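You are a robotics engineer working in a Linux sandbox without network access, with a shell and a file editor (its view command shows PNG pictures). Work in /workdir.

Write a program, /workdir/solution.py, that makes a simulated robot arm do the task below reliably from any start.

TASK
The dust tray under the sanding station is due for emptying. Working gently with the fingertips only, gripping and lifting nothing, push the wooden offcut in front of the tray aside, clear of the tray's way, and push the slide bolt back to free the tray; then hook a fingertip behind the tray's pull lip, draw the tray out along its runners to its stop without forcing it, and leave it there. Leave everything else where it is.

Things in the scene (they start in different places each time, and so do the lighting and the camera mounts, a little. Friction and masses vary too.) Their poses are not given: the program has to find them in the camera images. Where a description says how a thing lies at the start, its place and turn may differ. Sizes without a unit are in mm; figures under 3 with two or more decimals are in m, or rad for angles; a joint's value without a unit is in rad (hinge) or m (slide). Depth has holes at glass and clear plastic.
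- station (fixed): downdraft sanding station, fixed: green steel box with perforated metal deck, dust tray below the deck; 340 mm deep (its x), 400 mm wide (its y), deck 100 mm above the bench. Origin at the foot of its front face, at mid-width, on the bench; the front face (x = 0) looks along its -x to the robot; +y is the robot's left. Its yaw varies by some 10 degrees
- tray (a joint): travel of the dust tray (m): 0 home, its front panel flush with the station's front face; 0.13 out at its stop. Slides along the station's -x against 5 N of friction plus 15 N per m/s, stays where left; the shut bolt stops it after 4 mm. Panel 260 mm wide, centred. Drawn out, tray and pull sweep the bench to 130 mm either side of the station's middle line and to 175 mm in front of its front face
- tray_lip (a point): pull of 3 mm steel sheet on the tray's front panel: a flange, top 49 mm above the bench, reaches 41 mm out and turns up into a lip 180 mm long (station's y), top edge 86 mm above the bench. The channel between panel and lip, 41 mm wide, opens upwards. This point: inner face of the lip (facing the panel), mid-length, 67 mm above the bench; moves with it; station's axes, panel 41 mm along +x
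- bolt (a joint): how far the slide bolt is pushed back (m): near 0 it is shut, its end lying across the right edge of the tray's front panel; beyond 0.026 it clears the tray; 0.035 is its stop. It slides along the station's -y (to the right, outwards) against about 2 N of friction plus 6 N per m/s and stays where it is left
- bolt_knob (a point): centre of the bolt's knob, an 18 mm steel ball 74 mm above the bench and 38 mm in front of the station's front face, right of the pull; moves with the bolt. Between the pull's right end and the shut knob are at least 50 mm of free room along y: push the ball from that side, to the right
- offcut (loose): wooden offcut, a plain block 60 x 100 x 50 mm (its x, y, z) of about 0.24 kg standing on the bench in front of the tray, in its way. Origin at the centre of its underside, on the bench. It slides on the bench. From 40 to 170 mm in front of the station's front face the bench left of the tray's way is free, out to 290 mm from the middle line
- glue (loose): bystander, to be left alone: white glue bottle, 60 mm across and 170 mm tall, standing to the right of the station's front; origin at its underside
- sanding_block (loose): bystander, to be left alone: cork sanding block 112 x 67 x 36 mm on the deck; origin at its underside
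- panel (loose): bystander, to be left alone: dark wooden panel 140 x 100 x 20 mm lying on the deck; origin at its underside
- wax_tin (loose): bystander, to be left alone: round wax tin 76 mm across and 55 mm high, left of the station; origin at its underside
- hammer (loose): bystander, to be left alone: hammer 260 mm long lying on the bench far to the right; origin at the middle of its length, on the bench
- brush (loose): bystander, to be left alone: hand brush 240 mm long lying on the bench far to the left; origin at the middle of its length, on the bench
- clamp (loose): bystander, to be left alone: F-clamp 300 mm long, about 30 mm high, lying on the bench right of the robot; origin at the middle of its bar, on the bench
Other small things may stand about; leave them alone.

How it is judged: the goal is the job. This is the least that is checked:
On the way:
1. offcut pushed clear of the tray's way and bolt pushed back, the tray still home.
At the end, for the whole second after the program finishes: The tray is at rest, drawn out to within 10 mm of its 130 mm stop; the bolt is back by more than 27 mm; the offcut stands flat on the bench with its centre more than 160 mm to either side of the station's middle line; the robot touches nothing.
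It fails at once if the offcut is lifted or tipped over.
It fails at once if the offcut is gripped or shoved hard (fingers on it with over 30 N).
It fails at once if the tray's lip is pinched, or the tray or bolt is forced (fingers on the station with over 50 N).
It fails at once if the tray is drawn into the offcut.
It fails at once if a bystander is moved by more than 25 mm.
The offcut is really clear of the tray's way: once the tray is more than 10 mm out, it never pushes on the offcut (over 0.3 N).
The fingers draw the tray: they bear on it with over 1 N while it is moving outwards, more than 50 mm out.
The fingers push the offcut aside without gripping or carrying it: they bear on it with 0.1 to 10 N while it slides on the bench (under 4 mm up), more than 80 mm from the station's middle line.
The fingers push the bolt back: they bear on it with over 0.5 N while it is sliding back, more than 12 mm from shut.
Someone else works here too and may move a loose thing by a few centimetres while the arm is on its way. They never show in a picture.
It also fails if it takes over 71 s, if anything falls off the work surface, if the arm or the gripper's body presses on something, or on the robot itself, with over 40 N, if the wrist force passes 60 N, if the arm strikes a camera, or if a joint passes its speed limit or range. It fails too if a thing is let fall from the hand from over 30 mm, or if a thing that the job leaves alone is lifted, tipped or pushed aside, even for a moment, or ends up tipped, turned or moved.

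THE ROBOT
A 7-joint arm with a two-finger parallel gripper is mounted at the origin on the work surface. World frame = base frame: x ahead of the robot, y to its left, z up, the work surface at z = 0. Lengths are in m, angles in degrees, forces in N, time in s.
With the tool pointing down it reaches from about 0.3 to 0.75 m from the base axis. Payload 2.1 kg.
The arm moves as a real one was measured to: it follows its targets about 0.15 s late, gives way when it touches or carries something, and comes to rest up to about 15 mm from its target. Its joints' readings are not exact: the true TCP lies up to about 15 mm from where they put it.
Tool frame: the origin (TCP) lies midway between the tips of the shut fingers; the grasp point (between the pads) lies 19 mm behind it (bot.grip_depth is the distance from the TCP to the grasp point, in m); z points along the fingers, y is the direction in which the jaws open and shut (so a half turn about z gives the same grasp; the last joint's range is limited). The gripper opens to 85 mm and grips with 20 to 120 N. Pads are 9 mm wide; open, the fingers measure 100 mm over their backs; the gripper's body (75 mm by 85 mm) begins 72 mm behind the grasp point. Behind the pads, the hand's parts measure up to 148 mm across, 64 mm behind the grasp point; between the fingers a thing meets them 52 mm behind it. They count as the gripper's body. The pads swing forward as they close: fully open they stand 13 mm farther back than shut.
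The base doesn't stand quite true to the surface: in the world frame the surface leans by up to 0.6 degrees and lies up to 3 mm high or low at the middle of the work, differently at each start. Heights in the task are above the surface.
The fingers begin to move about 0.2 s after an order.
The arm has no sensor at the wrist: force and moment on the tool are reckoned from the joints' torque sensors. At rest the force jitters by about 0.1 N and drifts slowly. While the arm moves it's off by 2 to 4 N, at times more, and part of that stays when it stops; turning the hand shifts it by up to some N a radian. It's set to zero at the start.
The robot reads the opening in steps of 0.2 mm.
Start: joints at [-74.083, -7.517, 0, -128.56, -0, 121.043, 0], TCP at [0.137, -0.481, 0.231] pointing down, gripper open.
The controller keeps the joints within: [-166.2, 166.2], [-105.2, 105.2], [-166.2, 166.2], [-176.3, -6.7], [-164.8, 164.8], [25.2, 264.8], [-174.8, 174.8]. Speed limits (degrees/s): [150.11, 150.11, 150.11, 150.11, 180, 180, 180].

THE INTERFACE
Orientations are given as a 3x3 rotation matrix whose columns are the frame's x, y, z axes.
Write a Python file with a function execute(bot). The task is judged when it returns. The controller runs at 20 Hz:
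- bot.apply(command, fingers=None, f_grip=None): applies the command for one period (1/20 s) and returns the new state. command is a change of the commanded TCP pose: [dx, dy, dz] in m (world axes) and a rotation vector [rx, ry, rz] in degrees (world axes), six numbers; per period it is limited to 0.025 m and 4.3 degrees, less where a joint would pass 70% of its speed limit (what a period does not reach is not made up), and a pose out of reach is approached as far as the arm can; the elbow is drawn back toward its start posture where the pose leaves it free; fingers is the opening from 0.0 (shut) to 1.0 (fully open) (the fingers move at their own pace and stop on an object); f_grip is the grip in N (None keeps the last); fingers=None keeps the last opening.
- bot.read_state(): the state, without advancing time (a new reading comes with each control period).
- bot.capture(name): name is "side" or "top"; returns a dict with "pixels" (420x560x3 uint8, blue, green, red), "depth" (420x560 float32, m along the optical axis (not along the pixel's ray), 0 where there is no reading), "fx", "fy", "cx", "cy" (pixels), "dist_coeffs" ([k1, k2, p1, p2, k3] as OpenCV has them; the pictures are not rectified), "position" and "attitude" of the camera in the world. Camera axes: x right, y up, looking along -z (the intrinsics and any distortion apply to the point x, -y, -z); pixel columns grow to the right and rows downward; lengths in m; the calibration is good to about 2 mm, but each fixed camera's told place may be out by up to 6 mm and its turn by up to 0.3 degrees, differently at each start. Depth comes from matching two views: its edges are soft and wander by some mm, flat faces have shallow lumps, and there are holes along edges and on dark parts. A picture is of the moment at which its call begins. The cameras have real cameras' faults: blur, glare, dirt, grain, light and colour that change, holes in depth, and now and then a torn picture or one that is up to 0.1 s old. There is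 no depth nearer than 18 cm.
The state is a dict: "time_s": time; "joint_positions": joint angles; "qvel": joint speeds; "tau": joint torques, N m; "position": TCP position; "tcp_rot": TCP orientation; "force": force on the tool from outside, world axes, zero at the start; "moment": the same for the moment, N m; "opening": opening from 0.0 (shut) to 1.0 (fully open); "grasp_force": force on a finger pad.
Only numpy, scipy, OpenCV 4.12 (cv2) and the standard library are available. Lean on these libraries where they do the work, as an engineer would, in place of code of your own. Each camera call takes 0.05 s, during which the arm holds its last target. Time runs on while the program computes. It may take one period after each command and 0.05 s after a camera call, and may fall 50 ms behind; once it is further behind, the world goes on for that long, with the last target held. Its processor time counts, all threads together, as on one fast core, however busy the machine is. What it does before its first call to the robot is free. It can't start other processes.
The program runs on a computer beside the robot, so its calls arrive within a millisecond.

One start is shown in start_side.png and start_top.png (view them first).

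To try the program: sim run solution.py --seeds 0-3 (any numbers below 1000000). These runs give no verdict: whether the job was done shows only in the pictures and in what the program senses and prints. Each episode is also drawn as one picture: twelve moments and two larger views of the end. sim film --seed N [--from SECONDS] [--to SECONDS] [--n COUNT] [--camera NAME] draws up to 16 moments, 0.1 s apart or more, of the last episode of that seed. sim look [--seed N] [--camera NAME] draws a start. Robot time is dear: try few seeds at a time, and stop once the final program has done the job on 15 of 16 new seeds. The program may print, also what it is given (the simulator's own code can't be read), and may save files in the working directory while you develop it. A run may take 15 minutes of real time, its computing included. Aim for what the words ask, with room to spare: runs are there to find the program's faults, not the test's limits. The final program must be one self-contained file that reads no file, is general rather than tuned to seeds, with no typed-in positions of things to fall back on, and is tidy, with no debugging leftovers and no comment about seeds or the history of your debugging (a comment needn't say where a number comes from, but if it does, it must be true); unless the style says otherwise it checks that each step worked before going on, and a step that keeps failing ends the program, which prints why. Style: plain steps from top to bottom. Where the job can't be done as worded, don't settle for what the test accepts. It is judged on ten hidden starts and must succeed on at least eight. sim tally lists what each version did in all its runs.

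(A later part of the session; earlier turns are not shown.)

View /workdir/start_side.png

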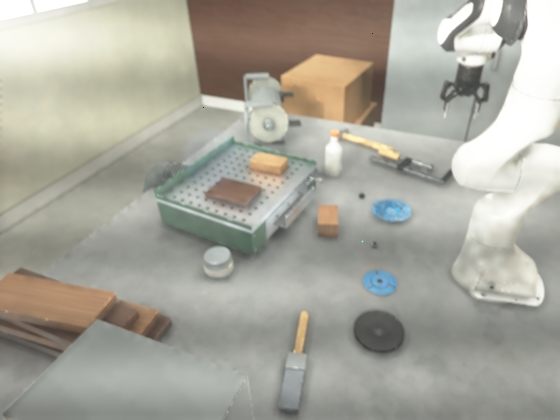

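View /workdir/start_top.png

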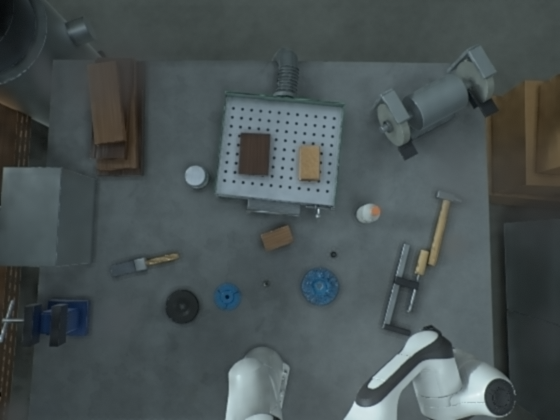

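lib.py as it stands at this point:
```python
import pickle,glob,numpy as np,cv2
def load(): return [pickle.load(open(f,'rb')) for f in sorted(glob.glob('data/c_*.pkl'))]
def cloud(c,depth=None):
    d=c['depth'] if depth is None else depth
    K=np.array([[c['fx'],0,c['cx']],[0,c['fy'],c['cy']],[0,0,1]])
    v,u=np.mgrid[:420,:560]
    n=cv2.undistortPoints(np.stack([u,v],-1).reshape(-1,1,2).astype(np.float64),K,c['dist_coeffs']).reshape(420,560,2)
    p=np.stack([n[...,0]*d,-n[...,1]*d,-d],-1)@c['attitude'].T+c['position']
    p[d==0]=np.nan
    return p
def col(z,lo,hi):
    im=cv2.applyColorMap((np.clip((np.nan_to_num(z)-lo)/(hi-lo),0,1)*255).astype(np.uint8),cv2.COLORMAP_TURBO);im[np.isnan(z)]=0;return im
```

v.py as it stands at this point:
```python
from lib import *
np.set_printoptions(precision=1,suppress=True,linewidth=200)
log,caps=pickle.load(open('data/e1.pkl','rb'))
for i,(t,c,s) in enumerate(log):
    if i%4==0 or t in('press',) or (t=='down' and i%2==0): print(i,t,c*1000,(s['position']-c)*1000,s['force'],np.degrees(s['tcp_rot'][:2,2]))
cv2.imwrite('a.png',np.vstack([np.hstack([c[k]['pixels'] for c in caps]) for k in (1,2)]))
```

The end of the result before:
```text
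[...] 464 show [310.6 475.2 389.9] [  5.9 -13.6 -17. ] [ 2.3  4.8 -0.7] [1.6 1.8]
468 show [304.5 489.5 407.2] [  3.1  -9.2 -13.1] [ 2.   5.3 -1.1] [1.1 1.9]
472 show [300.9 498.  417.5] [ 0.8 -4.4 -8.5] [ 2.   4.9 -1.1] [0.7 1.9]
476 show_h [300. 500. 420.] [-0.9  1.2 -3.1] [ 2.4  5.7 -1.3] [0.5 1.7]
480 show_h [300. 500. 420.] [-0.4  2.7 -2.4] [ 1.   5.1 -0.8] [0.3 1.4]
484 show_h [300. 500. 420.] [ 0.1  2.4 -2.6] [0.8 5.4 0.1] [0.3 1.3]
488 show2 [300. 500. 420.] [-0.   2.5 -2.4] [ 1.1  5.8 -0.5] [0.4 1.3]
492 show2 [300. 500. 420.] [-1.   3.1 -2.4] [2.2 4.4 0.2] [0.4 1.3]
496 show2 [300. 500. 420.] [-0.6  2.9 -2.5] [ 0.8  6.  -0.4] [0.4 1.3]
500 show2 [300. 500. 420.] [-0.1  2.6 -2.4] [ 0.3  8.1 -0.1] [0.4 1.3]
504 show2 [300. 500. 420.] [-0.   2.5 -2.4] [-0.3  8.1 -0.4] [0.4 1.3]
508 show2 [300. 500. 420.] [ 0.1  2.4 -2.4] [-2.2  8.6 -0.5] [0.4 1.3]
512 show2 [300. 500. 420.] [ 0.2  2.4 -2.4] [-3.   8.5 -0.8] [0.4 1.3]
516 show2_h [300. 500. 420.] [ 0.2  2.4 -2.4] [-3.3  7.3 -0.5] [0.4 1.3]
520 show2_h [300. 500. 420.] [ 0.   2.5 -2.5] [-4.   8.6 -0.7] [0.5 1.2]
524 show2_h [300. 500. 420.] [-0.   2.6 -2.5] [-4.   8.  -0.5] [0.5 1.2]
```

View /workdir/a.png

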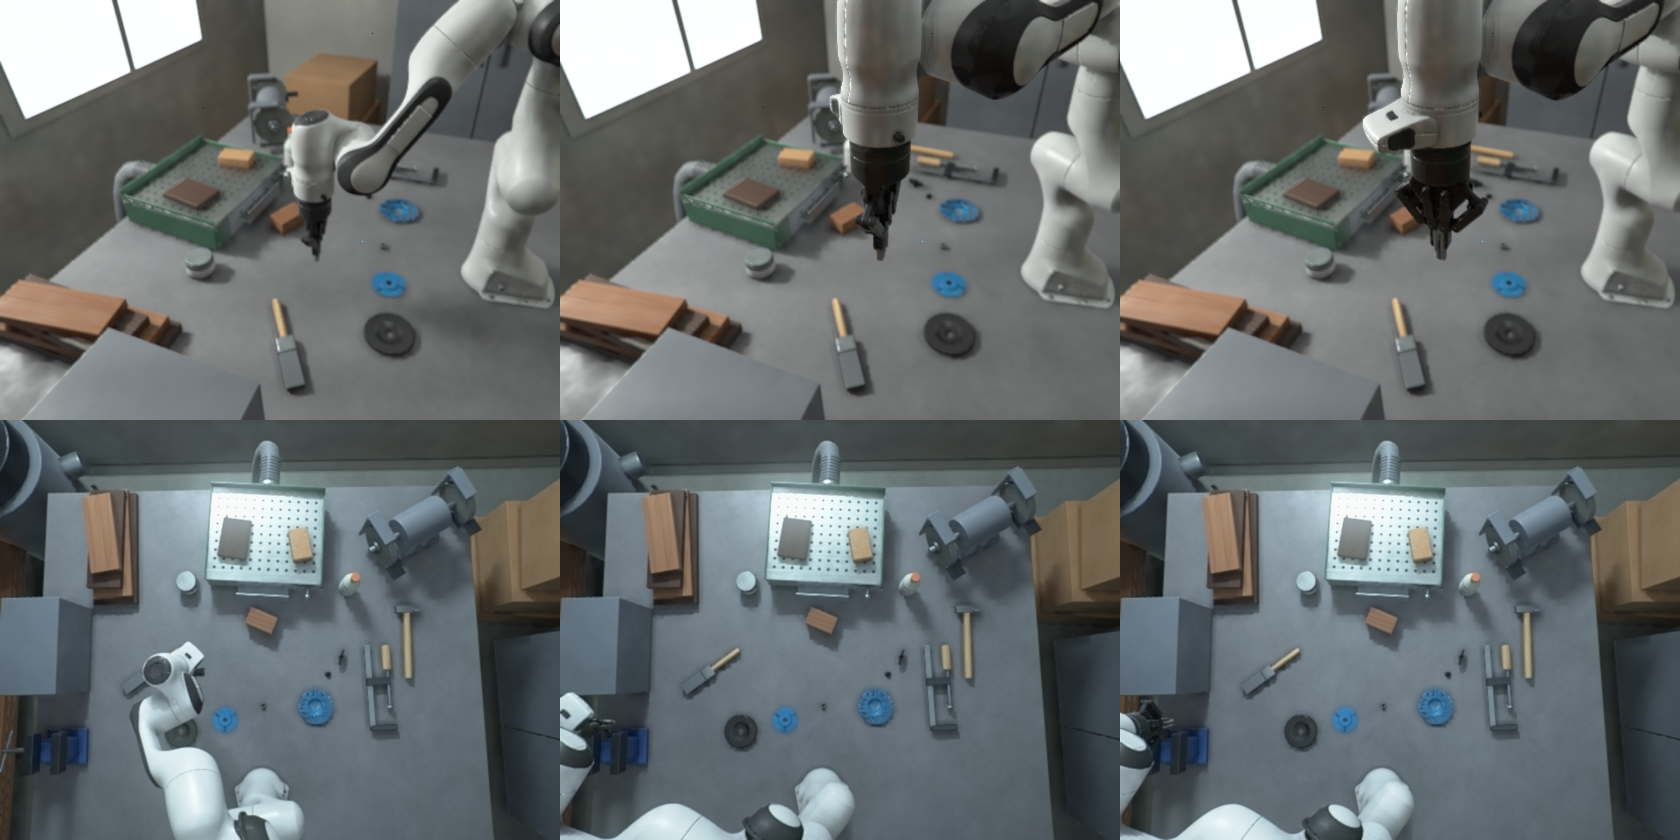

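```bash
cd /workdir; cat > v.py <<'E'
from lib import *
log,caps=pickle.load(open('data/e1.pkl','rb'))
ims=[]
for s,c,_ in caps:
    K=np.array([[c['fx'],0,c['cx']],[0,c['fy'],c['cy']],[0,0,1]])
    r,cc=np.mgrid[:640,:600]
    W=s['position']+np.stack([(300-cc.ravel())/4e3,0*r.ravel(),(560-r.ravel())/4e3],1)
    L=(W-c['position'])@c['attitude']*[1,-1,-1]
    uv=cv2.projectPoints(L,np.zeros(3),np.zeros(3),K,c['dist_coeffs'])[0].reshape(640,600,2).astype(np.float32)
    im=cv2.remap((255*(c['pixels']/255.)**.55).astype(np.uint8),uv[...,0],uv[...,1],cv2.INTER_CUBIC)
    for k in range(0,640,40):
        for j in range(20,600,40): cv2.circle(im,(j,k),1,(0,0,255),-1)
    cv2.circle(im,(300,560),4,(0,255,0),-1)
    ims.append(im)
cv2.imwrite('a.png',np.hstack(ims))
for i in range(178,198): print(i,log[i][0],(log[i][1]*1e3).round(1),(log[i][2]['position']*1e3).round(2),log[i][2]['force'].round(1))
E
python3 v.py
```

View /workdir/a.png

View /workdir/pics/film_9_1.png

```text
178 down [420. 220.   6.] [415.47 217.69  10.89] [2.2 6.1 1.3]
179 down [420. 220.   5.] [415.47 217.68   9.93] [2.1 5.3 1.4]
180 down [420. 220.   4.] [415.35 217.65   8.88] [2.3 4.9 2.2]
181 down [420. 220.   3.] [415.36 217.62   7.92] [2.2 5.6 2.3]
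182 down [420. 220.   2.] [415.34 217.62   6.95] [2.1 6.1 1.8]
183 down [420. 220.   1.] [415.36 217.6    6.02] [-3.   5.5 19.9]
184 press [420. 220.   1.] [415.35 217.66   6.1 ] [-1.9  4.6 10.3]
185 press [420. 220.   1.] [415.36 217.66   6.08] [-2.3  4.6 10.3]
186 press [420. 220.   1.] [415.38 217.65   6.08] [-2.6  4.7  9.9]
187 press [420. 220.   1.] [415.39 217.65   6.08] [-2.4  4.5 11.2]
188 press [420. 220.   1.] [415.35 217.66   6.05] [-2.4  4.6 12.5]
189 press [420. 220.   1.] [415.36 217.64   6.05] [-2.6  4.6 12.6]
190 press [420. 220.   1.] [415.37 217.65   6.06] [-2.7  4.6 13. ]
191 press [420. 220.   1.] [415.36 217.67   6.06] [-2.7  4.8 13.1]
192 press [420. 220.   1.] [415.36 217.67   6.06] [-2.8  4.8 13.3]
193 press [420. 220.   1.] [415.37 217.68   6.09] [-3.2  4.7 13.2]
194 up [420.  220.    1.6] [415.36 217.67   6.08] [-3.2  4.8 13.2]
195 up [420.  220.    3.2] [415.35 217.67   6.06] [-3.2  4.8 12.8]
196 up [420.  220.    5.8] [415.35 217.68   6.08] [-3.1  4.8 11.6]
197 up [420.  220.    9.2] [415.41 217.67   6.13] [-2.7  5.   9.3]
```

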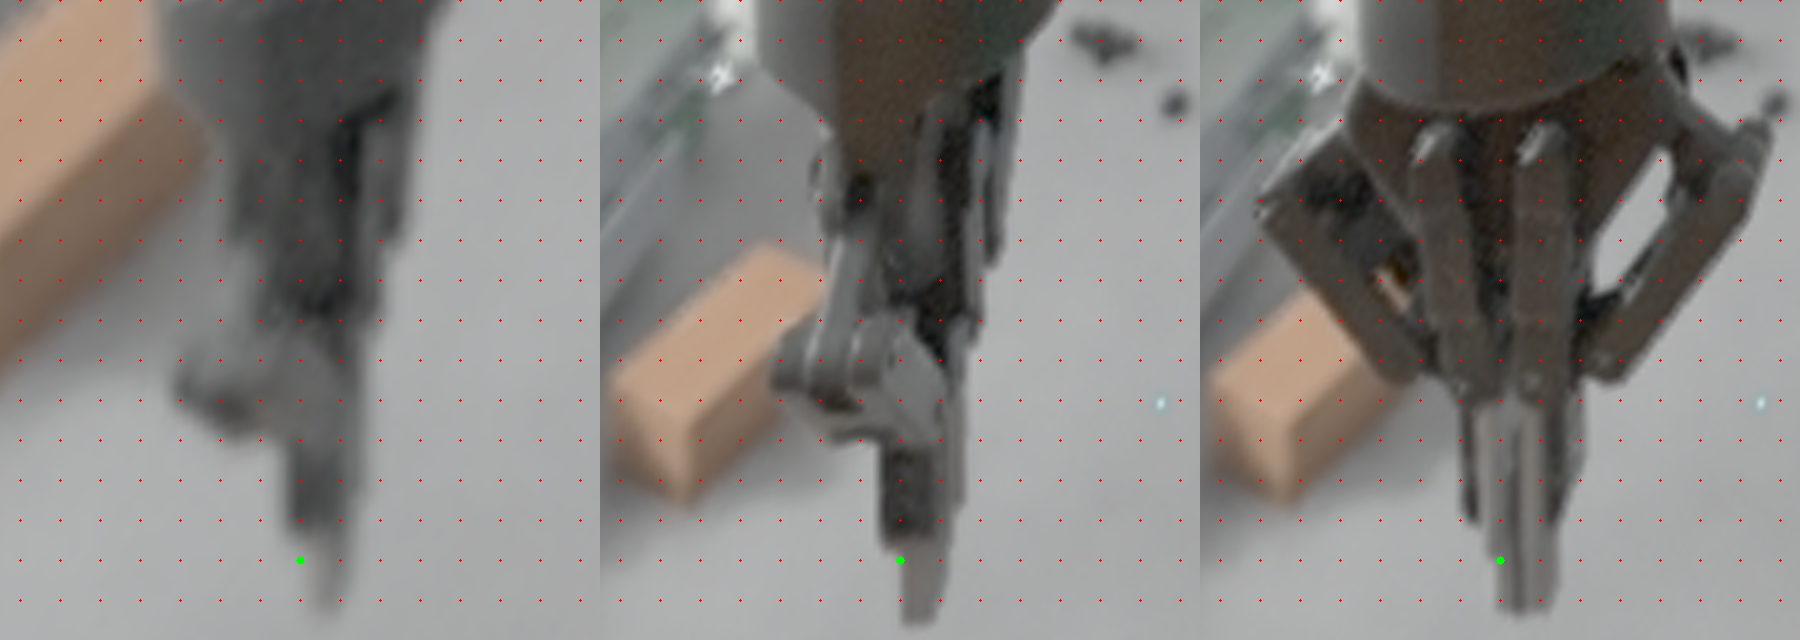

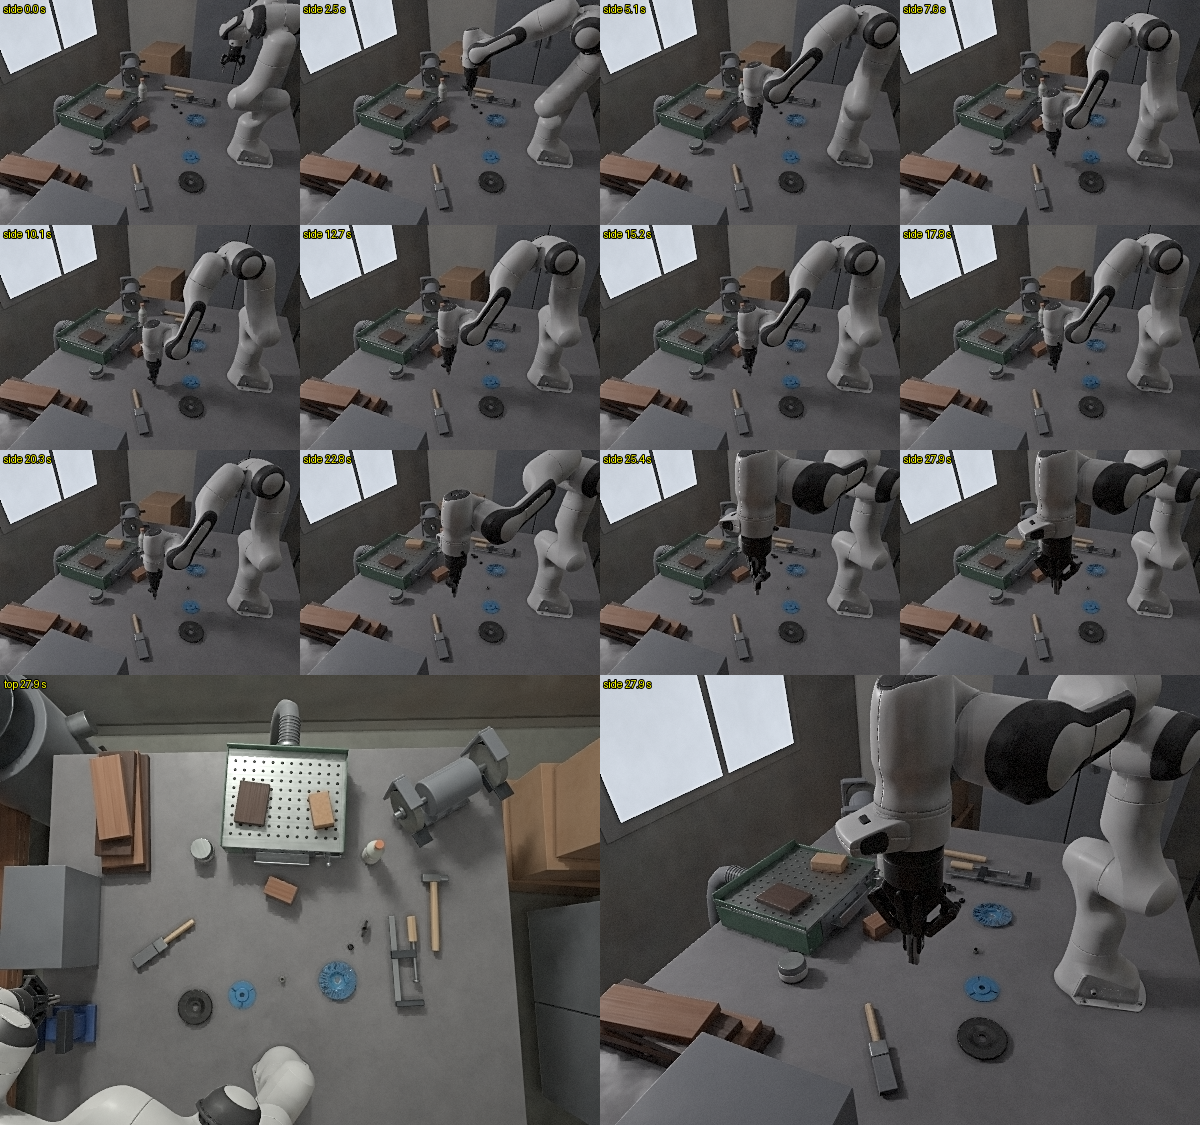

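```bash
cd /workdir; cat > solution.py <<'E'
"""Push the offcut aside, push the bolt back and draw out the sanding station's dust tray.

The fingers stay shut and point down throughout. The top camera finds the station, three light
touches tie the arm's readings to it, and the side camera follows the offcut while it is pushed.
Lengths are in m, forces in N. Points are in the station's frame (x into the station, y to the
left, z above the bench) unless they are called world points.
"""
import cv2
import numpy as np
from scipy.optimize import least_squares
from scipy.spatial.transform import Rotation

# Sizes of things.
STATION_HALF_WIDTH = 0.200
TRAY_HALF_WIDTH = 0.130
TRAY_TRAVEL = 0.130
LIP_INNER_X = -0.041
LIP_OUTER_X = -0.044
LIP_HALF_LENGTH = 0.090
KNOB_X = -0.038
KNOB_RADIUS = 0.009
BOLT_TRAVEL = 0.035
OFFCUT_HALF = np.array([0.030, 0.050])
OFFCUT_HEIGHT = 0.050
TIP_HALF_X = 0.0045
TIP_HALF_Y = 0.0075

# Where the fingertips work.
PARK_X, PARK_Y = -0.112, 0.208      # the offcut's place on the free bench left of the tray's way
TRAVEL_Z = 0.125
TOUCH_Z = 0.071
HOOK_Z = 0.065
PUSH_Z = 0.024
PUSH_MAX_X = -0.068                 # keeps the hand off the pull while it is low
UNCERTAINTY = 0.028                 # of camera and arm together, before the touches

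PERIOD = 0.05
ARM_LAG = 0.15
TRIES = 3
X, Y, Z = np.eye(3)


class StepFailed(Exception):
    """A step did not work; the message says why."""


class Frame:
    """The station's axes and origin in the world, as one camera or the arm sees them."""

    def __init__(self, axes, origin):
        self.axes, self.origin = axes, origin

    def to_world(self, points):
        return points @ self.axes.T + self.origin

    def from_world(self, points):
        return (points - self.origin) @ self.axes

    def shifted(self, offset):
        return Frame(self.axes, self.to_world(offset))


# ---------------------------------------------------------------- seeing

class Camera:
    """A fixed camera whose depth is scaled to put the bench at the right height."""

    def __init__(self, bot, name):
        self.bot, self.name = bot, name
        shot = bot.capture(name)
        self.position, self.attitude = shot["position"], shot["attitude"] * [1, -1, -1]
        self.matrix = np.array([[shot["fx"], 0, shot["cx"]], [0, shot["fy"], shot["cy"]], [0, 0, 1]])
        self.distortion = np.asarray(shot["dist_coeffs"], float)
        rows, cols = np.indices(shot["depth"].shape, np.float32)
        flat = cv2.undistortPoints(np.dstack([cols, rows]).reshape(-1, 1, 2), self.matrix, self.distortion)
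        self.rays = np.dstack([flat.reshape(*rows.shape, 2), np.ones_like(rows)]) @ self.attitude.T

        points = self.cloud()[::3, ::3]
        x, y, z = np.moveaxis(points, -1, 0)
        bench = points[(x > 0.2) & (x < 0.85) & (abs(y) < 0.5) & (abs(z) < 0.03)]
        if len(bench) < 500:
            raise StepFailed(f"the {name} camera does not see the bench")
        scale = self.position[2] / (self.position[2] - np.median(bench[:, 2]))
        self.rays *= scale
        bench = self.position + (bench - self.position) * scale
        terms = np.c_[bench[:, :2], np.ones(len(bench))]
        keep = abs(bench[:, 2]) < 0.012
        for _ in range(3):
            plane = np.linalg.lstsq(terms[keep], bench[keep, 2], rcond=None)[0]
            keep = abs(terms @ plane - bench[:, 2]) < 0.006
        lean = Rotation.from_rotvec([plane[1], -plane[0], 0]).as_matrix()
        self.bench = Frame(lean, plane[2] * Z)

    def cloud(self, shots=3):
        """World points of all pixels, from the median of some pictures; NaN without depth."""
        depths = np.sort([self.bot.capture(self.name)["depth"] for _ in range(shots)], axis=0)
        holes = (depths == 0).sum(axis=0)
        depth = np.take_along_axis(depths, ((holes + shots - 1) // 2)[None], axis=0)[0]
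        return self.unproject(depth)

    def unproject(self, depth, window=np.s_[:, :]):
        depth = np.where(depth[window] > 0, depth[window], np.nan)
        return self.position + self.rays[window] * depth[..., None]

    def project(self, world_points):
        local = (world_points - self.position) @ self.attitude
        return cv2.projectPoints(local, np.zeros(3), np.zeros(3), self.matrix, self.distortion)[0][:, 0]


def within(points, low, high):
    return np.all((points > low) & (points < high), axis=-1)


def box_corners(low, high):
    return np.array([[x, y, z] for x in (low[0], high[0]) for y in (low[1], high[1]) for z in (low[2], high[2])])


def yaw_matrix(yaw):
    cos, sin = np.cos(yaw), np.sin(yaw)
    return np.array([[cos, -sin, 0], [sin, cos, 0], [0, 0, 1]])


def find_station(top):
    """The station's frame, from the front and side edges of its deck."""
    points = top.bench.from_world(top.cloud(5))
    high = within(points, (0.3, -0.5, 0.088), (1.25, 0.5, 0.15))
    mask = (high | np.isnan(points[..., 2])).astype(np.uint8)
    count, labels = cv2.connectedComponents(cv2.morphologyEx(mask, cv2.MORPH_OPEN, np.ones((11, 11), np.uint8)))
    if count < 2:
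        raise StepFailed("no deck in the top picture")
    label = 1 + np.argmax(np.bincount(labels[high], minlength=count)[1:])
    deck = points[high & (labels == label)]
    if len(deck) < 3000:
        raise StepFailed("too little of the deck in the top picture")
    centre, _, angle = cv2.minAreaRect(deck[:, :2].astype(np.float32))
    rough = Frame(yaw_matrix(np.radians((angle + 45) % 90 - 45)), np.array([*centre, 0]))
    deck = rough.from_world(deck)

    def edge(outward, along, stations):
        strips = [deck[abs(deck @ along - s) < 0.005] for s in stations]
        return np.array([strip[np.argmax(strip @ outward)] for strip in strips if len(strip)])

    front = edge(-X, Y, np.arange(-0.10, 0.19, 0.01))      # the bolt covers the rest of this edge
    left, right = (edge(side, X, np.arange(-0.14, 0.15, 0.01)) for side in (Y, -Y))

    def misfit(guess):
        x, y, yaw, half_width = guess
        frame = Frame(yaw_matrix(yaw), np.array([x, y, 0]))
        return np.r_[frame.from_world(front)[:, 0], frame.from_world(left)[:, 1] - half_width,
                     frame.from_world(right)[:, 1] + half_width]

    fit = least_squares(misfit, [np.median(front[:, 0]), 0, 0, STATION_HALF_WIDTH], loss="cauchy", f_scale=0.002)
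    x, y, yaw, half_width = fit.x
    if abs(half_width - STATION_HALF_WIDTH) > 0.010 or np.median(abs(fit.fun)) > 0.004:
        raise StepFailed("the deck's outline does not fit the station")
    return Frame(top.bench.axes @ rough.axes @ yaw_matrix(yaw), top.bench.to_world(rough.to_world(np.array([x, y, 0]))))


def find_knob(top, frame):
    """The y of the bolt's knob."""
    points = frame.from_world(top.cloud(5))
    knob = points[within(points, (-0.055, -0.215, 0.035), (-0.024, -0.125, 0.095))]
    if len(knob) < 5:
        raise StepFailed("the bolt's knob is not in the top picture")
    return np.median(knob[:, 1])


def find_lip(camera, frame):
    """The x of the pull's lip."""
    points = frame.from_world(camera.cloud())
    pull = points[within(points, (-0.22, -0.05, 0.066), (-0.02, 0.08, 0.092))]
    if len(pull) < 30:
        raise StepFailed("the tray's pull is not in the picture")
    front = np.percentile(pull[:, 0], 5)
    return np.median(pull[pull[:, 0] < front + 0.012, 0])


def offcut_corners(pose):
    corners = box_corners((*-OFFCUT_HALF, 0), (*OFFCUT_HALF, OFFCUT_HEIGHT))
    return corners @ yaw_matrix(pose[2]).T + [pose[0], pose[1], 0]


def find_offcut(camera, frame):
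    """The offcut's (x, y, yaw): a block fitted to the outline of the wood before the station."""
    low, high = (-0.24, -0.20, -0.02), (-0.035, 0.30, 0.075)
    zone = camera.project(frame.to_world(box_corners(low, high)))
    left, top = np.maximum(zone.min(axis=0), 0).astype(int)
    right, bottom = zone.max(axis=0).astype(int)
    window = np.s_[top:bottom, left:right]
    shot = camera.bot.capture(camera.name)
    points = frame.from_world(camera.unproject(shot["depth"], window))
    blue, _, red = cv2.split(cv2.GaussianBlur(shot["pixels"][window].astype(np.float32) + 5, (0, 0), 0.7))
    warmth = (red - blue) / (red + blue)
    warmth -= np.median(warmth)

    top_face = (warmth > 0.06) & within(points, (*low[:2], 0.035), (-0.05, *high[1:]))
    if top_face.sum() < 100:
        raise StepFailed(f"the offcut is not in the {camera.name} picture")
    centre = np.median(points[top_face], axis=0)
    elsewhere = (np.linalg.norm(points[..., :2] - centre[:2], axis=-1) > 0.11) | (points[..., 2] > 0.065)
    wood = ((warmth > 0.55 * np.median(warmth[top_face])) & ~elsewhere).astype(np.uint8)
    count, labels = cv2.connectedComponents(cv2.morphologyEx(wood, cv2.MORPH_OPEN, np.ones((5, 5), np.uint8)))
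    if count < 2:
        raise StepFailed(f"the offcut has no outline in the {camera.name} picture")
    rows, cols = np.nonzero(labels == 1 + np.argmax(np.bincount(labels[top_face], minlength=count)[1:]))

    angles = np.linspace(0, 2 * np.pi, 32, endpoint=False)
    directions = np.array([np.cos(angles), np.sin(angles)])
    reach = (np.c_[cols + left, rows + top] @ directions).max(axis=0)

    def misfit(guess):
        outline = camera.project(frame.to_world(offcut_corners(guess[:3])))
        blur = guess[3]
        return (outline @ directions).max(axis=0) + blur - reach

    guesses = [(*centre[:2], yaw, 0) for yaw in np.radians(np.arange(-90, 90, 10))]
    fit = least_squares(misfit, min(guesses, key=lambda guess: np.var(misfit(guess))),
                        loss="soft_l1", x_scale=[0.003, 0.003, 0.1, 1], max_nfev=15)
    if np.mean(abs(fit.fun)) > 1.2 or abs(fit.x[3]) > 2.5:
        raise StepFailed(f"the outline in the {camera.name} picture does not fit the offcut")
    return fit.x[:3]


def offcut_is_clear(pose):
    return pose[1] > 0.175 and offcut_corners(pose)[:, 1].min() > TRAY_HALF_WIDTH + 0.010


# ---------------------------------------------------------------- moving

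class Hand:
    """Moves the shut fingertips, making up for the arm's friction by its own readings."""

    def __init__(self, bot, frame):
        self.bot, self.frame = bot, frame
        self.state = bot.read_state()
        self.aim = self.state["position"].copy()
        self.expected = self.aim.copy()
        self.attitude = self.expected_attitude = Rotation.from_matrix(self.state["tcp_rot"])

    @property
    def tip(self):
        return self.frame.from_world(self.state["position"])

    @property
    def target(self):
        return self.frame.from_world(self.aim)

    @property
    def force(self):
        return self.state["force"] @ self.frame.axes

    def step(self, point, attitude=None):
        """One control period towards a point."""
        aim = self.frame.to_world(point)
        attitude = self.attitude if attitude is None else attitude
        error = self.expected - self.state["position"]
        twist = self.expected_attitude * Rotation.from_matrix(self.state["tcp_rot"]).inv()
        turn = (attitude * self.attitude.inv()).as_rotvec() + 0.04 * twist.as_rotvec()
        before = self.state["time_s"]
        self.state = self.bot.apply([*(aim - self.aim + 0.17 * error), *np.degrees(turn)], fingers=0.0)
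        self.aim, self.attitude = aim, attitude
        share = 1 - np.exp(-(self.state["time_s"] - before) / ARM_LAG)
        self.expected += share * (aim - self.expected)
        behind = (attitude * self.expected_attitude.inv()).as_rotvec()
        self.expected_attitude = Rotation.from_rotvec(share * behind) * self.expected_attitude

    def give_way(self, direction):
        """Stops pressing along a direction."""
        self.expected = self.state["position"].copy()
        self.step(self.tip - 0.003 * direction)

    def move(self, point, speed=0.15, attitude=None, settle=True):
        """A smooth straight move through free space."""
        start, point = self.target, np.array(point, float)
        first = self.attitude
        turn = np.zeros(3) if attitude is None else (attitude * first.inv()).as_rotvec()
        length = np.linalg.norm(point - start)
        steps = int(max(length / speed, 2.2 * np.sqrt(length), np.linalg.norm(turn) / 0.7) / PERIOD) + 1
        rest = self.force
        for i in range(1, steps + 1 + (16 if settle else 0)):
            share = 0.5 - 0.5 * np.cos(np.pi * min(i / steps, 1))
            self.step(start + share * (point - start), Rotation.from_rotvec(share * turn) * first)
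            rest += 0.05 * (self.force - rest)
            if np.linalg.norm(self.force - rest) > 18:
                self.give_way((point - start) / max(length, 1e-6))
                raise StepFailed("the hand met something on its way")
            if i > steps + 2 and np.linalg.norm(self.tip - point) < 0.0015:
                break
        if settle and np.linalg.norm(self.tip - point) > 0.006:
            raise StepFailed("the hand did not reach its place")

    def feel(self, direction, distance, speed, limit=4.0):
        """Creeps along a direction. Returns where something stopped the tips, or None."""
        start, rest = self.target, self.force
        progress = [self.tip @ direction] * 2
        for i in range(1, int(distance / speed / PERIOD) + 4):
            self.step(start + direction * min(i * speed * PERIOD, distance))
            progress.append(self.tip @ direction)
            resistance = (rest - self.force) @ direction
            stalled = progress[-1] - progress[-2] < 0.3 * speed * PERIOD
            if resistance > (limit if stalled else limit + 7):
                stop = self.tip
                self.give_way(direction)
                return stop
        return None

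    def lift(self, height=TRAVEL_Z):
        self.move([*self.target[:2], max(height, self.target[2])], settle=False)


# ---------------------------------------------------------------- the steps

def attempt(what, step, *arguments, tries=TRIES):
    """Runs a step until it works, or fails with the reason for its last failure."""
    for _ in range(tries):
        try:
            return step(*arguments)
        except StepFailed as failure:
            reason = failure
            print(f"{what}: {failure}")
    raise StepFailed(f"{what} failed {tries} times: {reason}")


def touch(hand, contact, direction, height):
    """Touches a known face and corrects the hand's frame by where the face is met."""
    contact = np.array(contact)
    start = contact - UNCERTAINTY * direction
    hand.lift(height)
    hand.move([*start[:2], max(height, start[2])], settle=False)
    hand.move(start)
    met = hand.feel(direction, 2 * UNCERTAINTY, 0.013)
    if met is None:
        hand.move(start)
        raise StepFailed("nothing was met")
    offset = (met - contact) @ direction
    hand.frame = hand.frame.shifted(offset * direction)
    hand.move(contact - 0.018 * direction, settle=False)
    return offset


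def look_at_offcut(side, frame):
    return attempt("looking for the offcut", find_offcut, side, frame, tries=6)


def pushing_point(pose):
    """Where the tips meet the offcut's right face, and that face's inward normal and half width."""
    quarters = round(pose[2] / (np.pi / 2))
    yaw = pose[2] - quarters * np.pi / 2
    half_width, half_length = np.roll(OFFCUT_HALF, quarters)
    across, inward, _ = yaw_matrix(yaw).T
    shift = np.clip(-half_length * np.tan(yaw), -0.012, 0.012)     # towards the line through the centre
    point = np.array([*pose[:2], PUSH_Z]) - (half_length + TIP_HALF_Y) * inward + shift * across
    return point, across, half_width


def push_offcut(hand, side, frame):
    """Pushes the offcut to its place on the left, steering by the side camera."""
    pose = look_at_offcut(side, frame)
    if offcut_is_clear(pose):
        return pose
    hand.lift()
    for _ in range(TRIES + 1):
        contact = pushing_point(pose)[0]
        contact[0] = min(contact[0], PUSH_MAX_X)
        hand.move([contact[0], contact[1] - 0.022, hand.target[2]], settle=False)
        hand.move([contact[0], contact[1] - 0.022, OFFCUT_HEIGHT + 0.020])
        planned, pose = pose, look_at_offcut(side, frame)
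        if np.linalg.norm(pushing_point(pose)[0] - pushing_point(planned)[0]) < 0.007:
            break
    else:
        raise StepFailed("the offcut does not keep still")
    if hand.feel(-Z, hand.target[2] - PUSH_Z, 0.025, limit=5.0) is not None:
        raise StepFailed("the fingers came down on something")
    hand.move(contact, speed=0.035, settle=False)

    rest = hand.force
    deadline = hand.state["time_s"] + 12
    try:
        while True:
            pose = look_at_offcut(side, frame)
            if pose[1] + hand.target[1] - hand.tip[1] > PARK_Y:
                break
            to_centre = np.array([*pose[:2], PUSH_Z]) - hand.tip
            point, across, half_width = pushing_point(pose)
            if abs(to_centre @ across) > half_width or abs(point[1] - hand.tip[1]) > 0.025:
                raise StepFailed("the fingers lost the offcut's face")
            if hand.state["time_s"] > deadline:
                raise StepFailed("the offcut does not get to its place")
            # The block goes the way the tips point through its centre; stepping aside turns it.
            heading = np.arctan2(to_centre[0], to_centre[1])
            wanted = np.clip((PARK_X - pose[0]) / 0.10, -0.25, 0.25)
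            course = heading + np.clip(1.2 * (heading - wanted), -0.45, 0.45)
            for _ in range(3):
                point = hand.target + 0.05 * PERIOD * np.array([np.sin(course), np.cos(course), 0])
                hand.step(np.array([min(point[0], PUSH_MAX_X), point[1], PUSH_Z]))
                if np.linalg.norm(hand.force - rest) > 11:
                    hand.give_way(Y)
                    raise StepFailed("the offcut is stuck")
    finally:
        hand.move(hand.target - 0.018 * Y, settle=False)
        hand.lift()
    pose = look_at_offcut(side, frame)
    if not offcut_is_clear(pose):
        raise StepFailed("the offcut is not clear of the tray's way")
    return pose


def push_bolt(hand, top, frame, shut_y):
    """Comes down between the pull and the knob and pushes the knob to the bolt's stop."""
    x = KNOB_X + 0.001
    gap_y = (shut_y + KNOB_RADIUS - LIP_HALF_LENGTH) / 2
    contact_y = shut_y + KNOB_RADIUS + TIP_HALF_Y
    hand.lift()
    hand.move([x, gap_y, TRAVEL_Z], speed=0.2, settle=False)
    hand.move([x, gap_y, 0.098])
    if hand.feel(-Z, hand.target[2] - HOOK_Z, 0.03, limit=5.0) is not None:
        raise StepFailed("the fingers came down on something")
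    hand.move([x, contact_y + 0.006, HOOK_Z], speed=0.04)
    stop = hand.feel(-Y, BOLT_TRAVEL + 0.020, 0.015, limit=7.0)
    hand.move(hand.target + 0.012 * Y, settle=False)
    hand.lift()
    if stop is None:
        raise StepFailed("the bolt's stop was not felt")
    hand.move([LIP_INNER_X / 2, 0, TRAVEL_Z])
    felt, seen = contact_y - stop[1], shut_y - find_knob(top, frame)
    print("DBG bolt", shut_y, felt, seen, stop)
    if max(felt, seen) < 0.028:
        raise StepFailed(f"the bolt went back only {1000 * max(felt, seen):.0f} mm")
    return felt


def draw_tray(hand, side, frame, home_x):
    """Hooks the tips behind the lip, draws the tray to its stop and lets go."""
    hand.lift()
    out = max(home_x - attempt("looking for the lip", find_lip, side, frame), 0)
    hooked_x = LIP_INNER_X + TIP_HALF_X
    hand.move([LIP_INNER_X / 2 - out, 0, hand.target[2]], settle=False)
    hand.move([LIP_INNER_X / 2 - out, 0, 0.105])
    if hand.feel(-Z, hand.target[2] - HOOK_Z, 0.03, limit=5.0) is not None:
        raise StepFailed("the fingers came down on something")
    stop = hand.feel(-X, 0.024, 0.02, limit=13.0)
    if stop is None:
        stop = hand.feel(-X, max(hand.target[0] - (hooked_x - TRAY_TRAVEL + 0.014), 0), 0.04, limit=9.0)
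    if stop is None:
        stop = hand.feel(-X, 0.028, 0.010, limit=6.0)
    hand.move([hand.tip[0] + 0.013, 0, HOOK_Z], speed=0.04)
    hand.lift(0.19)
    hand.move(hand.target)
    if stop is None:
        raise StepFailed("the tray's stop was not felt")
    felt, seen = hooked_x - stop[0], home_x - attempt("looking for the lip", find_lip, side, frame)
    print("DBG tray", out, felt, seen, stop)
    if min(felt, seen) < TRAY_TRAVEL - 0.009:
        raise StepFailed(f"the tray came out only {1000 * min(felt, seen):.0f} mm")
    return felt


def do_job(bot):
    # 1. Find things while the arm is out of the pictures; the offcut ties the two cameras together.
    top = attempt("setting up the top camera", Camera, bot, "top")
    side = attempt("setting up the side camera", Camera, bot, "side")
    top_frame = attempt("finding the station", find_station, top)
    knob_y = attempt("finding the knob", find_knob, top, top_frame)
    from_above = np.median([look_at_offcut(top, top_frame) for _ in range(3)], axis=0)
    from_side = np.median([look_at_offcut(side, top_frame) for _ in range(3)], axis=0)
    side_frame = top_frame.shifted(np.array([*(from_side - from_above)[:2], 0]))
    lip_x = attempt("finding the lip", find_lip, side, side_frame)
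    print("DBG", top_frame.origin, from_above, from_side, knob_y, lip_x)

    # 2. Bring the hand over the free bench, its jaws along the station's front.
    hand = Hand(bot, top_frame)
    hand.move([PARK_X - 0.05, 0, hand.target[2]], speed=0.28, settle=False,
              attitude=Rotation.from_matrix(top_frame.axes * [1, -1, -1]))
    hand.move([PARK_X, PARK_Y, TRAVEL_Z], speed=0.22, settle=False)

    # 3. Touch the bench, the lip's face and the lip's left end to learn where the tips really are.
    a = attempt("touching the bench", touch, hand, (PARK_X, PARK_Y, 0), -Z, 0.06)
    b = attempt("touching the lip's face", touch, hand, (LIP_OUTER_X - TIP_HALF_X, -0.04, TOUCH_Z), X, 0.10)
    c = attempt("touching the lip's end", touch, hand,
            ((LIP_OUTER_X + LIP_INNER_X) / 2, LIP_HALF_LENGTH + TIP_HALF_Y, TOUCH_Z), -Y, 0.11)
    print("DBG touch", a, b, c, hand.state["time_s"])

    # 4. Push the offcut aside.
    pose = attempt("pushing the offcut", push_offcut, hand, side, side_frame)
    print(f"offcut {1000 * pose[1]:.0f} mm left of the middle line", pose, hand.state["time_s"])

    # 5. Push the bolt back.
    travel = attempt("pushing the bolt", push_bolt, hand, top, top_frame, knob_y)
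    print(f"bolt back by {1000 * travel:.0f} mm")

    # 6. Make sure that the offcut is still clear, then draw the tray out.
    attempt("pushing the offcut", push_offcut, hand, side, side_frame)
    travel = attempt("drawing the tray", draw_tray, hand, side, side_frame, lip_x)
    print(f"tray out by {1000 * travel:.0f} mm")


def execute(bot):
    try:
        do_job(bot)
    except StepFailed as failure:
        print(f"Stopped: {failure}")
E
cat > off.py <<'E'
from lib import *
import solution as S, time
np.set_printoptions(precision=1,suppress=True,linewidth=200)
class B:
    def __init__(s,d): s.d=d; s.i=0
    def capture(s,n): s.i+=1; return s.d[n][s.i%5]
ls=S.least_squares
def LS(*a,**k):
    global last
    last=ls(*a,**k); return last
S.least_squares=LS
for d in load():
    b=B(d); t=time.process_time()
    top=S.Camera(b,'top'); side=S.Camera(b,'side'); t1=time.process_time()
    f=S.find_station(top); 
    print('st',f.origin*1e3,np.degrees(np.arctan2(f.axes[1,0],f.axes[0,0])).round(2),(last.x[3]*1e3).round(1),(np.median(abs(last.fun))*1e3).round(1),'knob',round(S.find_knob(top,f)*1e3,1),'lip',round(S.find_lip(top,f)*1e3,1),round(S.find_lip(side,f)*1e3,1),'t',round(t1-t,2))
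    for c in (top,side):
        o=[]
        for i in range(5):
            t=time.process_time()
            try: p=S.find_offcut(c,f); o.append([*(p*[1e3,1e3,57.3]),last.x[3],np.mean(abs(last.fun))*10,(time.process_time()-t)*1e3])
            except S.StepFailed as e: print(e,last.x,np.mean(abs(last.fun)))
        print('  ',c.name,np.mean(o,0),np.std(o,0))
E
OMP_NUM_THREADS=1 python3 off.py
```

```text
st [684.1  42.8   1.2] 6.3 197.1 1.7 knob -153.3 lip -42.1 -44.9 t 0.32
   top [-124.2  -34.1    9.9   -2.2    5.7   27.3] [0.4 0.5 0.5 0.1 0.3 4.8]
   side [-122.6  -31.4   12.5   -2.1    3.7   35. ] [0.2 0.3 0.3 0.  0.1 1.1]
Traceback (most recent call last):
  File "/workdir/off.py", line 16, in <module>
    print('st',f.origin*1e3,np.degrees(np.arctan2(f.axes[1,0],f.axes[0,0])).round(2),(last.x[3]*1e3).round(1),(np.median(abs(last.fun))*1e3).round(1),'knob',round(S.find_knob(top,f)*1e3,1),'lip',round(S.find_lip(top,f)*1e3,1),round(S.find_lip(side,f)*1e3,1),'t',round(t1-t,2))
                                                                                                                                                                                                         ~~~~~~~~~~^^^^^^^
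  File "/workdir/solution.py", line 173, in find_lip
    raise StepFailed("the tray's pull is not in the picture")
solution.StepFailed: the tray's pull is not in the picture
```

```bash
cd /workdir; sed -i "s/round(S.find_lip(top,f)\*1e3,1),//" off.py; OMP_NUM_THREADS=1 python3 off.py
cat > v.py <<'E'
from lib import *
import solution as S
class B:
    def __init__(s,d): s.d=d; s.i=0
    def capture(s,n): s.i+=1; return s.d[n][s.i%5]
ls=S.least_squares
def LS(*a,**k):
    global last
    last=ls(*a,**k); return last
S.least_squares=LS
cols=[]
for d in load():
    b=B(d); top=S.Camera(b,'top'); side=S.Camera(b,'side'); f=S.find_station(top); ims=[]
    for c in (top,side):
        try: S.find_offcut(c,f)
        except S.StepFailed: pass
        uv=c.project(f.to_world(S.offcut_corners(last.x[:3]))); u,v=uv.mean(0).astype(int)-30
        px=d[c.name][b.i%5]['pixels'][v:v+60,u:u+60]
        bl,_,r=cv2.split(cv2.GaussianBlur(px.astype(np.float32)+5,(0,0),.7)); w=(r-bl)/(r+bl); w-=np.median(w)
        for im in (px,col(w,-.1,.5)):
            im=cv2.resize(im,None,fx=4,fy=4,interpolation=cv2.INTER_NEAREST)
            cv2.polylines(im,[cv2.convexHull(((uv-[u,v]+.5)*4).astype(np.int32))],True,(255,255,255)); ims.append(im)
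    cols.append(np.vstack(ims))
cv2.imwrite('a.png',np.hstack(cols))
E
python3 v.py
```

View /workdir/a.png

```text
st [684.1  42.8   1.2] 6.3 197.1 1.7 knob -153.3 lip -45.0 t 0.31
   top [-124.2  -34.1    9.9   -2.2    5.7   20.3] [0.4 0.5 0.5 0.1 0.3 0.7]
   side [-122.6  -31.4   12.5   -2.1    3.7   27.8] [0.2 0.3 0.3 0.  0.1 0.7]
st [665.   55.3   1. ] -7.35 199.1 1.3 knob -160.4 lip -42.8 t 0.16
   top [-121.2  -42.1   -8.2   -1.5    5.4   21.2] [0.8 0.3 0.9 0.1 0.2 0.5]
   side [-120.8  -34.7  -12.    -1.7    3.3   28.7] [0.  0.  0.  0.  0.  4.9]
st [613.1  -5.1  -0.9] -8.48 198.4 1.5 knob -159.5 lip -53.0 t 0.13
   top [-118.6   12.2    9.8   -1.6    6.3   28. ] [0.1 0.1 0.2 0.  0.1 0.5]
   side [-127.5    9.8    1.8   -1.9    3.7   31.8] [0. 0. 0. 0. 0. 2.]
st [709.6  -5.4  -3. ] -4.61 195.4 1.3 knob -160.2 lip -40.5 t 0.2
   top [-125.8   -4.9  -20.4   -1.5    6.4   28.1] [0.1 0.4 0.1 0.1 0.3 1.5]
   side [-121.4  -17.3  -21.3   -1.6    3.1   36.2] [0.1 0.1 0.1 0.  0.1 4.8]
st [594.3   2.2  -0.8] -3.89 196.0 1.2 knob -152.1 lip -44.1 t 0.15
   top [-129.3  -14.9  -26.6   -1.6    7.4   24.9] [0.  0.  0.  0.  0.  5.9]
   side [-126.4  -13.4  -28.1   -1.     3.2   22.1] [0.1 0.1 0.2 0.  0.2 0.7]
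st [541.   65.1  -1.2] -1.83 198.3 1.2 knob -158.6 lip -42.0 t 0.15
   top [-126.1   18.     9.7   -1.6    5.1   23.9] [0.2 0.2 0.1 0.  0.2 2.3]
   side [-121.8   19.4    9.4   -1.8    4.3   32.2] [0.1 0.2 0.1 0.  0.2 1.9]
st [626.5 -78.9  -1.6] -7.06 197.2 1.7 knob -152.0 lip -40.7 t 0.17
   top [-128.6   38.1   20.5   -1.8    5.5   24.6] [0.  0.3 0.1 0.1 0.1 1.6]
   side [-124.2   40.9   22.    -1.7    3.4   29.6] [1.  1.  0.7 0.2 0.9 0.8]
st [704.4 -42.8   0.8] -4.28 198.4 1.5 knob -155.0 lip -37.8 t 0.17
   top [-117.4  -60.5   14.2   -2.2    4.6   24.5] [0.3 0.  2.  0.1 0.1 1.5]
   side [-111.8  -57.4   17.    -2.1    3.1   31.3] [0.3 0.2 0.2 0.  0.2 1. ]
```

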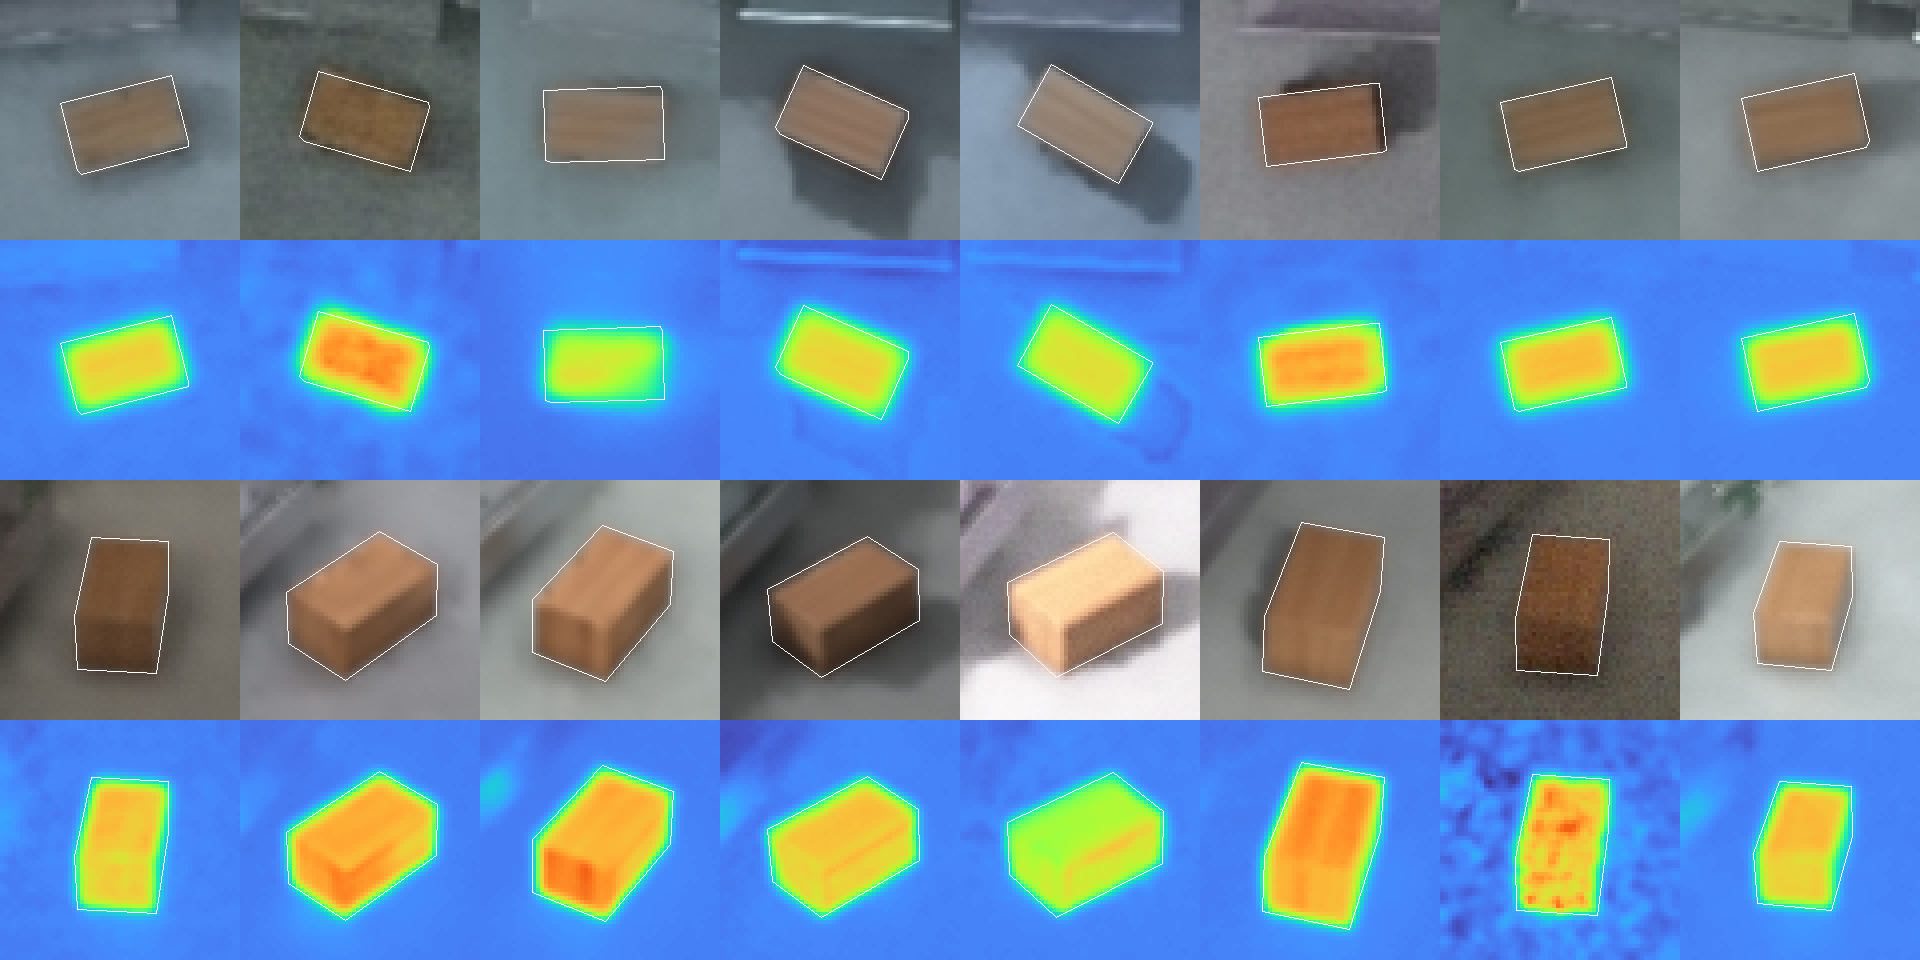

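```bash
cd /workdir; python3 - <<'E'
s=open('solution.py').read()
s=s.replace('''        x, y, yaw, half_width = guess
        frame = Frame(yaw_matrix(yaw), np.array([x, y, 0]))
        return np.r_[frame.from_world(front)[:, 0], frame.from_world(left)[:, 1] - half_width,
                     frame.from_world(right)[:, 1] + half_width]

    fit = least_squares(misfit, [np.median(front[:, 0]), 0, 0, STATION_HALF_WIDTH], loss="cauchy", f_scale=0.002)
    x, y, yaw, half_width = fit.x
    if abs(half_width - STATION_HALF_WIDTH) > 0.010 or''','''        x, y, yaw, inset = guess       # soft edges make the deck look smaller all round
        frame = Frame(yaw_matrix(yaw), np.array([x, y, 0]))
        sides = abs(frame.from_world(np.r_[left, right])[:, 1])
        return np.r_[frame.from_world(front)[:, 0], STATION_HALF_WIDTH - sides] - inset

    fit = least_squares(misfit, [np.median(front[:, 0]), 0, 0, 0], loss="cauchy", f_scale=0.002)
    x, y, yaw, inset = fit.x
    if abs(inset) > 0.010 or''')
s=s.replace("0.55 * np.median","0.45 * np.median").replace("np.ones((5, 5), np.uint8)","np.ones((3, 3), np.uint8)").replace("abs(fit.x[3]) > 2.5","not -3.5 < fit.x[3] < 1.5")
open('solution.py','w').write(s)
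E
OMP_NUM_THREADS=1 python3 off.py
cat > tail.py <<'E'

import pickle, sys
_ex=execute
def execute(bot):
    LOG=[]; POSES=[]; CAPS=[]
    st=Hand.step
    def step(self,point,attitude=None):
        st(self,point,attitude)
        LOG.append((self.state['time_s'],sys._getframe(1).f_code.co_name+'/'+sys._getframe(2).f_code.co_name,self.target,self.tip,self.force,self.state['joint_positions']))
    Hand.step=step
    global find_offcut
    fo=find_offcut
    def find_offcut(c,f):
        p=fo(c,f); POSES.append((bot.read_state()['time_s'],p)); return p
    try: _ex(bot)
    finally:
        import time
        k=int(time.time()*1000)%10**8
        print('log',k)
        pickle.dump((LOG,POSES),open(f'/workdir/data/l_{k}.pkl','wb'))
E
cat solution.py tail.py > dev.py; sim run dev.py --seeds 0-1
```

```text
st [681.2  42.5   1.2] 6.3 2.9 1.7 knob -152.6 lip -42.0 t 0.29
   top [-121.5  -34.    10.7   -1.4    5.    29.1] [0.1 0.3 0.1 0.  0.3 2.2]
   side [-120.1  -31.1   11.5   -1.5    3.2   34.4] [0.2 0.2 0.2 0.  0.1 2.6]
st [664.   55.5   1. ] -7.35 0.9 1.3 knob -160.1 lip -41.9 t 0.21
   top [-119.8  -41.8   -9.7   -0.8    5.1   27.2] [0.6 0.3 0.7 0.1 0.1 1.1]
   side [-119.3  -34.9  -12.2   -1.2    2.6   34.1] [0.  0.  0.  0.  0.  2.9]
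st [611.5  -4.9  -0.9] -8.48 1.6 1.5 knob -159.5 lip -51.4 t 0.18
   top [-116.8   11.5    6.9   -0.9    6.1   32.3] [0.2 0.1 1.8 0.  0.3 1.1]
   side [-126.1    9.9    2.7   -1.3    3.1   38. ] [0.  0.  0.1 0.  0.  2.8]
st [705.1  -5.   -3. ] -4.61 4.6 1.3 knob -162.3 lip -35.9 t 0.23
   top [-121.6   -4.7  -18.6   -0.8    5.4   28.5] [0.3 0.2 2.2 0.1 0.4 1.9]
   side [-116.4  -16.9  -21.    -1.1    3.4   33.6] [0.1 0.1 0.2 0.  0.1 1.8]
st [590.3   2.5  -0.8] -3.89 4.0 1.2 knob -152.0 lip -40.0 t 0.18
   top [-125.3  -14.2  -26.8   -0.7    5.6   32. ] [0.  0.2 0.1 0.  0.4 1.4]
   side [-122.   -14.   -27.7   -0.8    3.3   36.2] [0.2 0.1 0.1 0.  0.2 1.9]
st [539.4  65.1  -1.2] -1.83 1.7 1.2 knob -158.6 lip -40.4 t 0.19
   top [-124.4   18.1    9.6   -1.1    4.9   32.7] [0.2 0.1 0.5 0.  0.2 2.7]
   side [-120.1   19.6   10.1   -1.3    4.1   39.5] [0.2 0.3 0.4 0.  0.3 2.3]
st [623.7 -78.6  -1.6] -7.06 2.8 1.7 knob -151.8 lip -37.9 t 0.17
   top [-126.1   38.5   21.    -1.1    5.2   31.7] [0.2 0.1 0.1 0.  0.2 3.3]
   side [-121.8   41.4   21.5   -1.4    3.7   34.3] [0.8 0.7 0.1 0.2 0.4 3.3]
st [702.8 -42.7   0.8] -4.28 1.6 1.5 knob -153.9 lip -36.1 t 0.19
   top [-115.5  -61.    13.9   -1.5    5.1   30. ] [0.1 0.2 0.3 0.1 0.4 3.6]
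   side [-110.2  -56.5   17.3   -1.6    2.8   36.4] [0.  0.  0.  0.  0.  2.5]
seed 0: ran (16.15 s)
  peaks (forces smoothed over 0.04 s; joint_speed as a share of its limit): {'wrist_N': 10.11, 'joint_speed': 0.4}
  printed:
    DBG [ 0.61200102 -0.00588192 -0.00084082] [-0.11755667  0.0126904   0.08739923] [-0.1268123   0.01104021  0.04372174] -0.1588085218705318 -0.042493223965503306
    touching the lip's face: the hand did not reach its place
    touching the lip's face: the hand did not reach its place
    touching the lip's face: the hand did not reach its place
    Stopped: touching the lip's face failed 3 times: the hand did not reach its place
    log 17428529
seed 1: ran (16.45 s)
  peaks (forces smoothed over 0.04 s; joint_speed as a share of its limit): {'wrist_N': 8.21, 'joint_speed': 0.35}
  printed:
    DBG [ 0.70467461 -0.00693163 -0.00295747] [-0.12132661 -0.00220606 -0.3635635 ] [-0.11633202 -0.01441297 -0.37466802] -0.16077455230355386 -0.04140024441793098
    touching the lip's face: the hand did not reach its place
    touching the lip's face: the hand did not reach its place
    touching the lip's face: the hand did not reach its place
    Stopped: touching the lip's face failed 3 times: the hand did not reach its place
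    log 17428205
seed 0 drawn, picture: /workdir/pics/film_11_0.png
seed 1 drawn, picture: /workdir/pics/film_11_1.png
2 run
```

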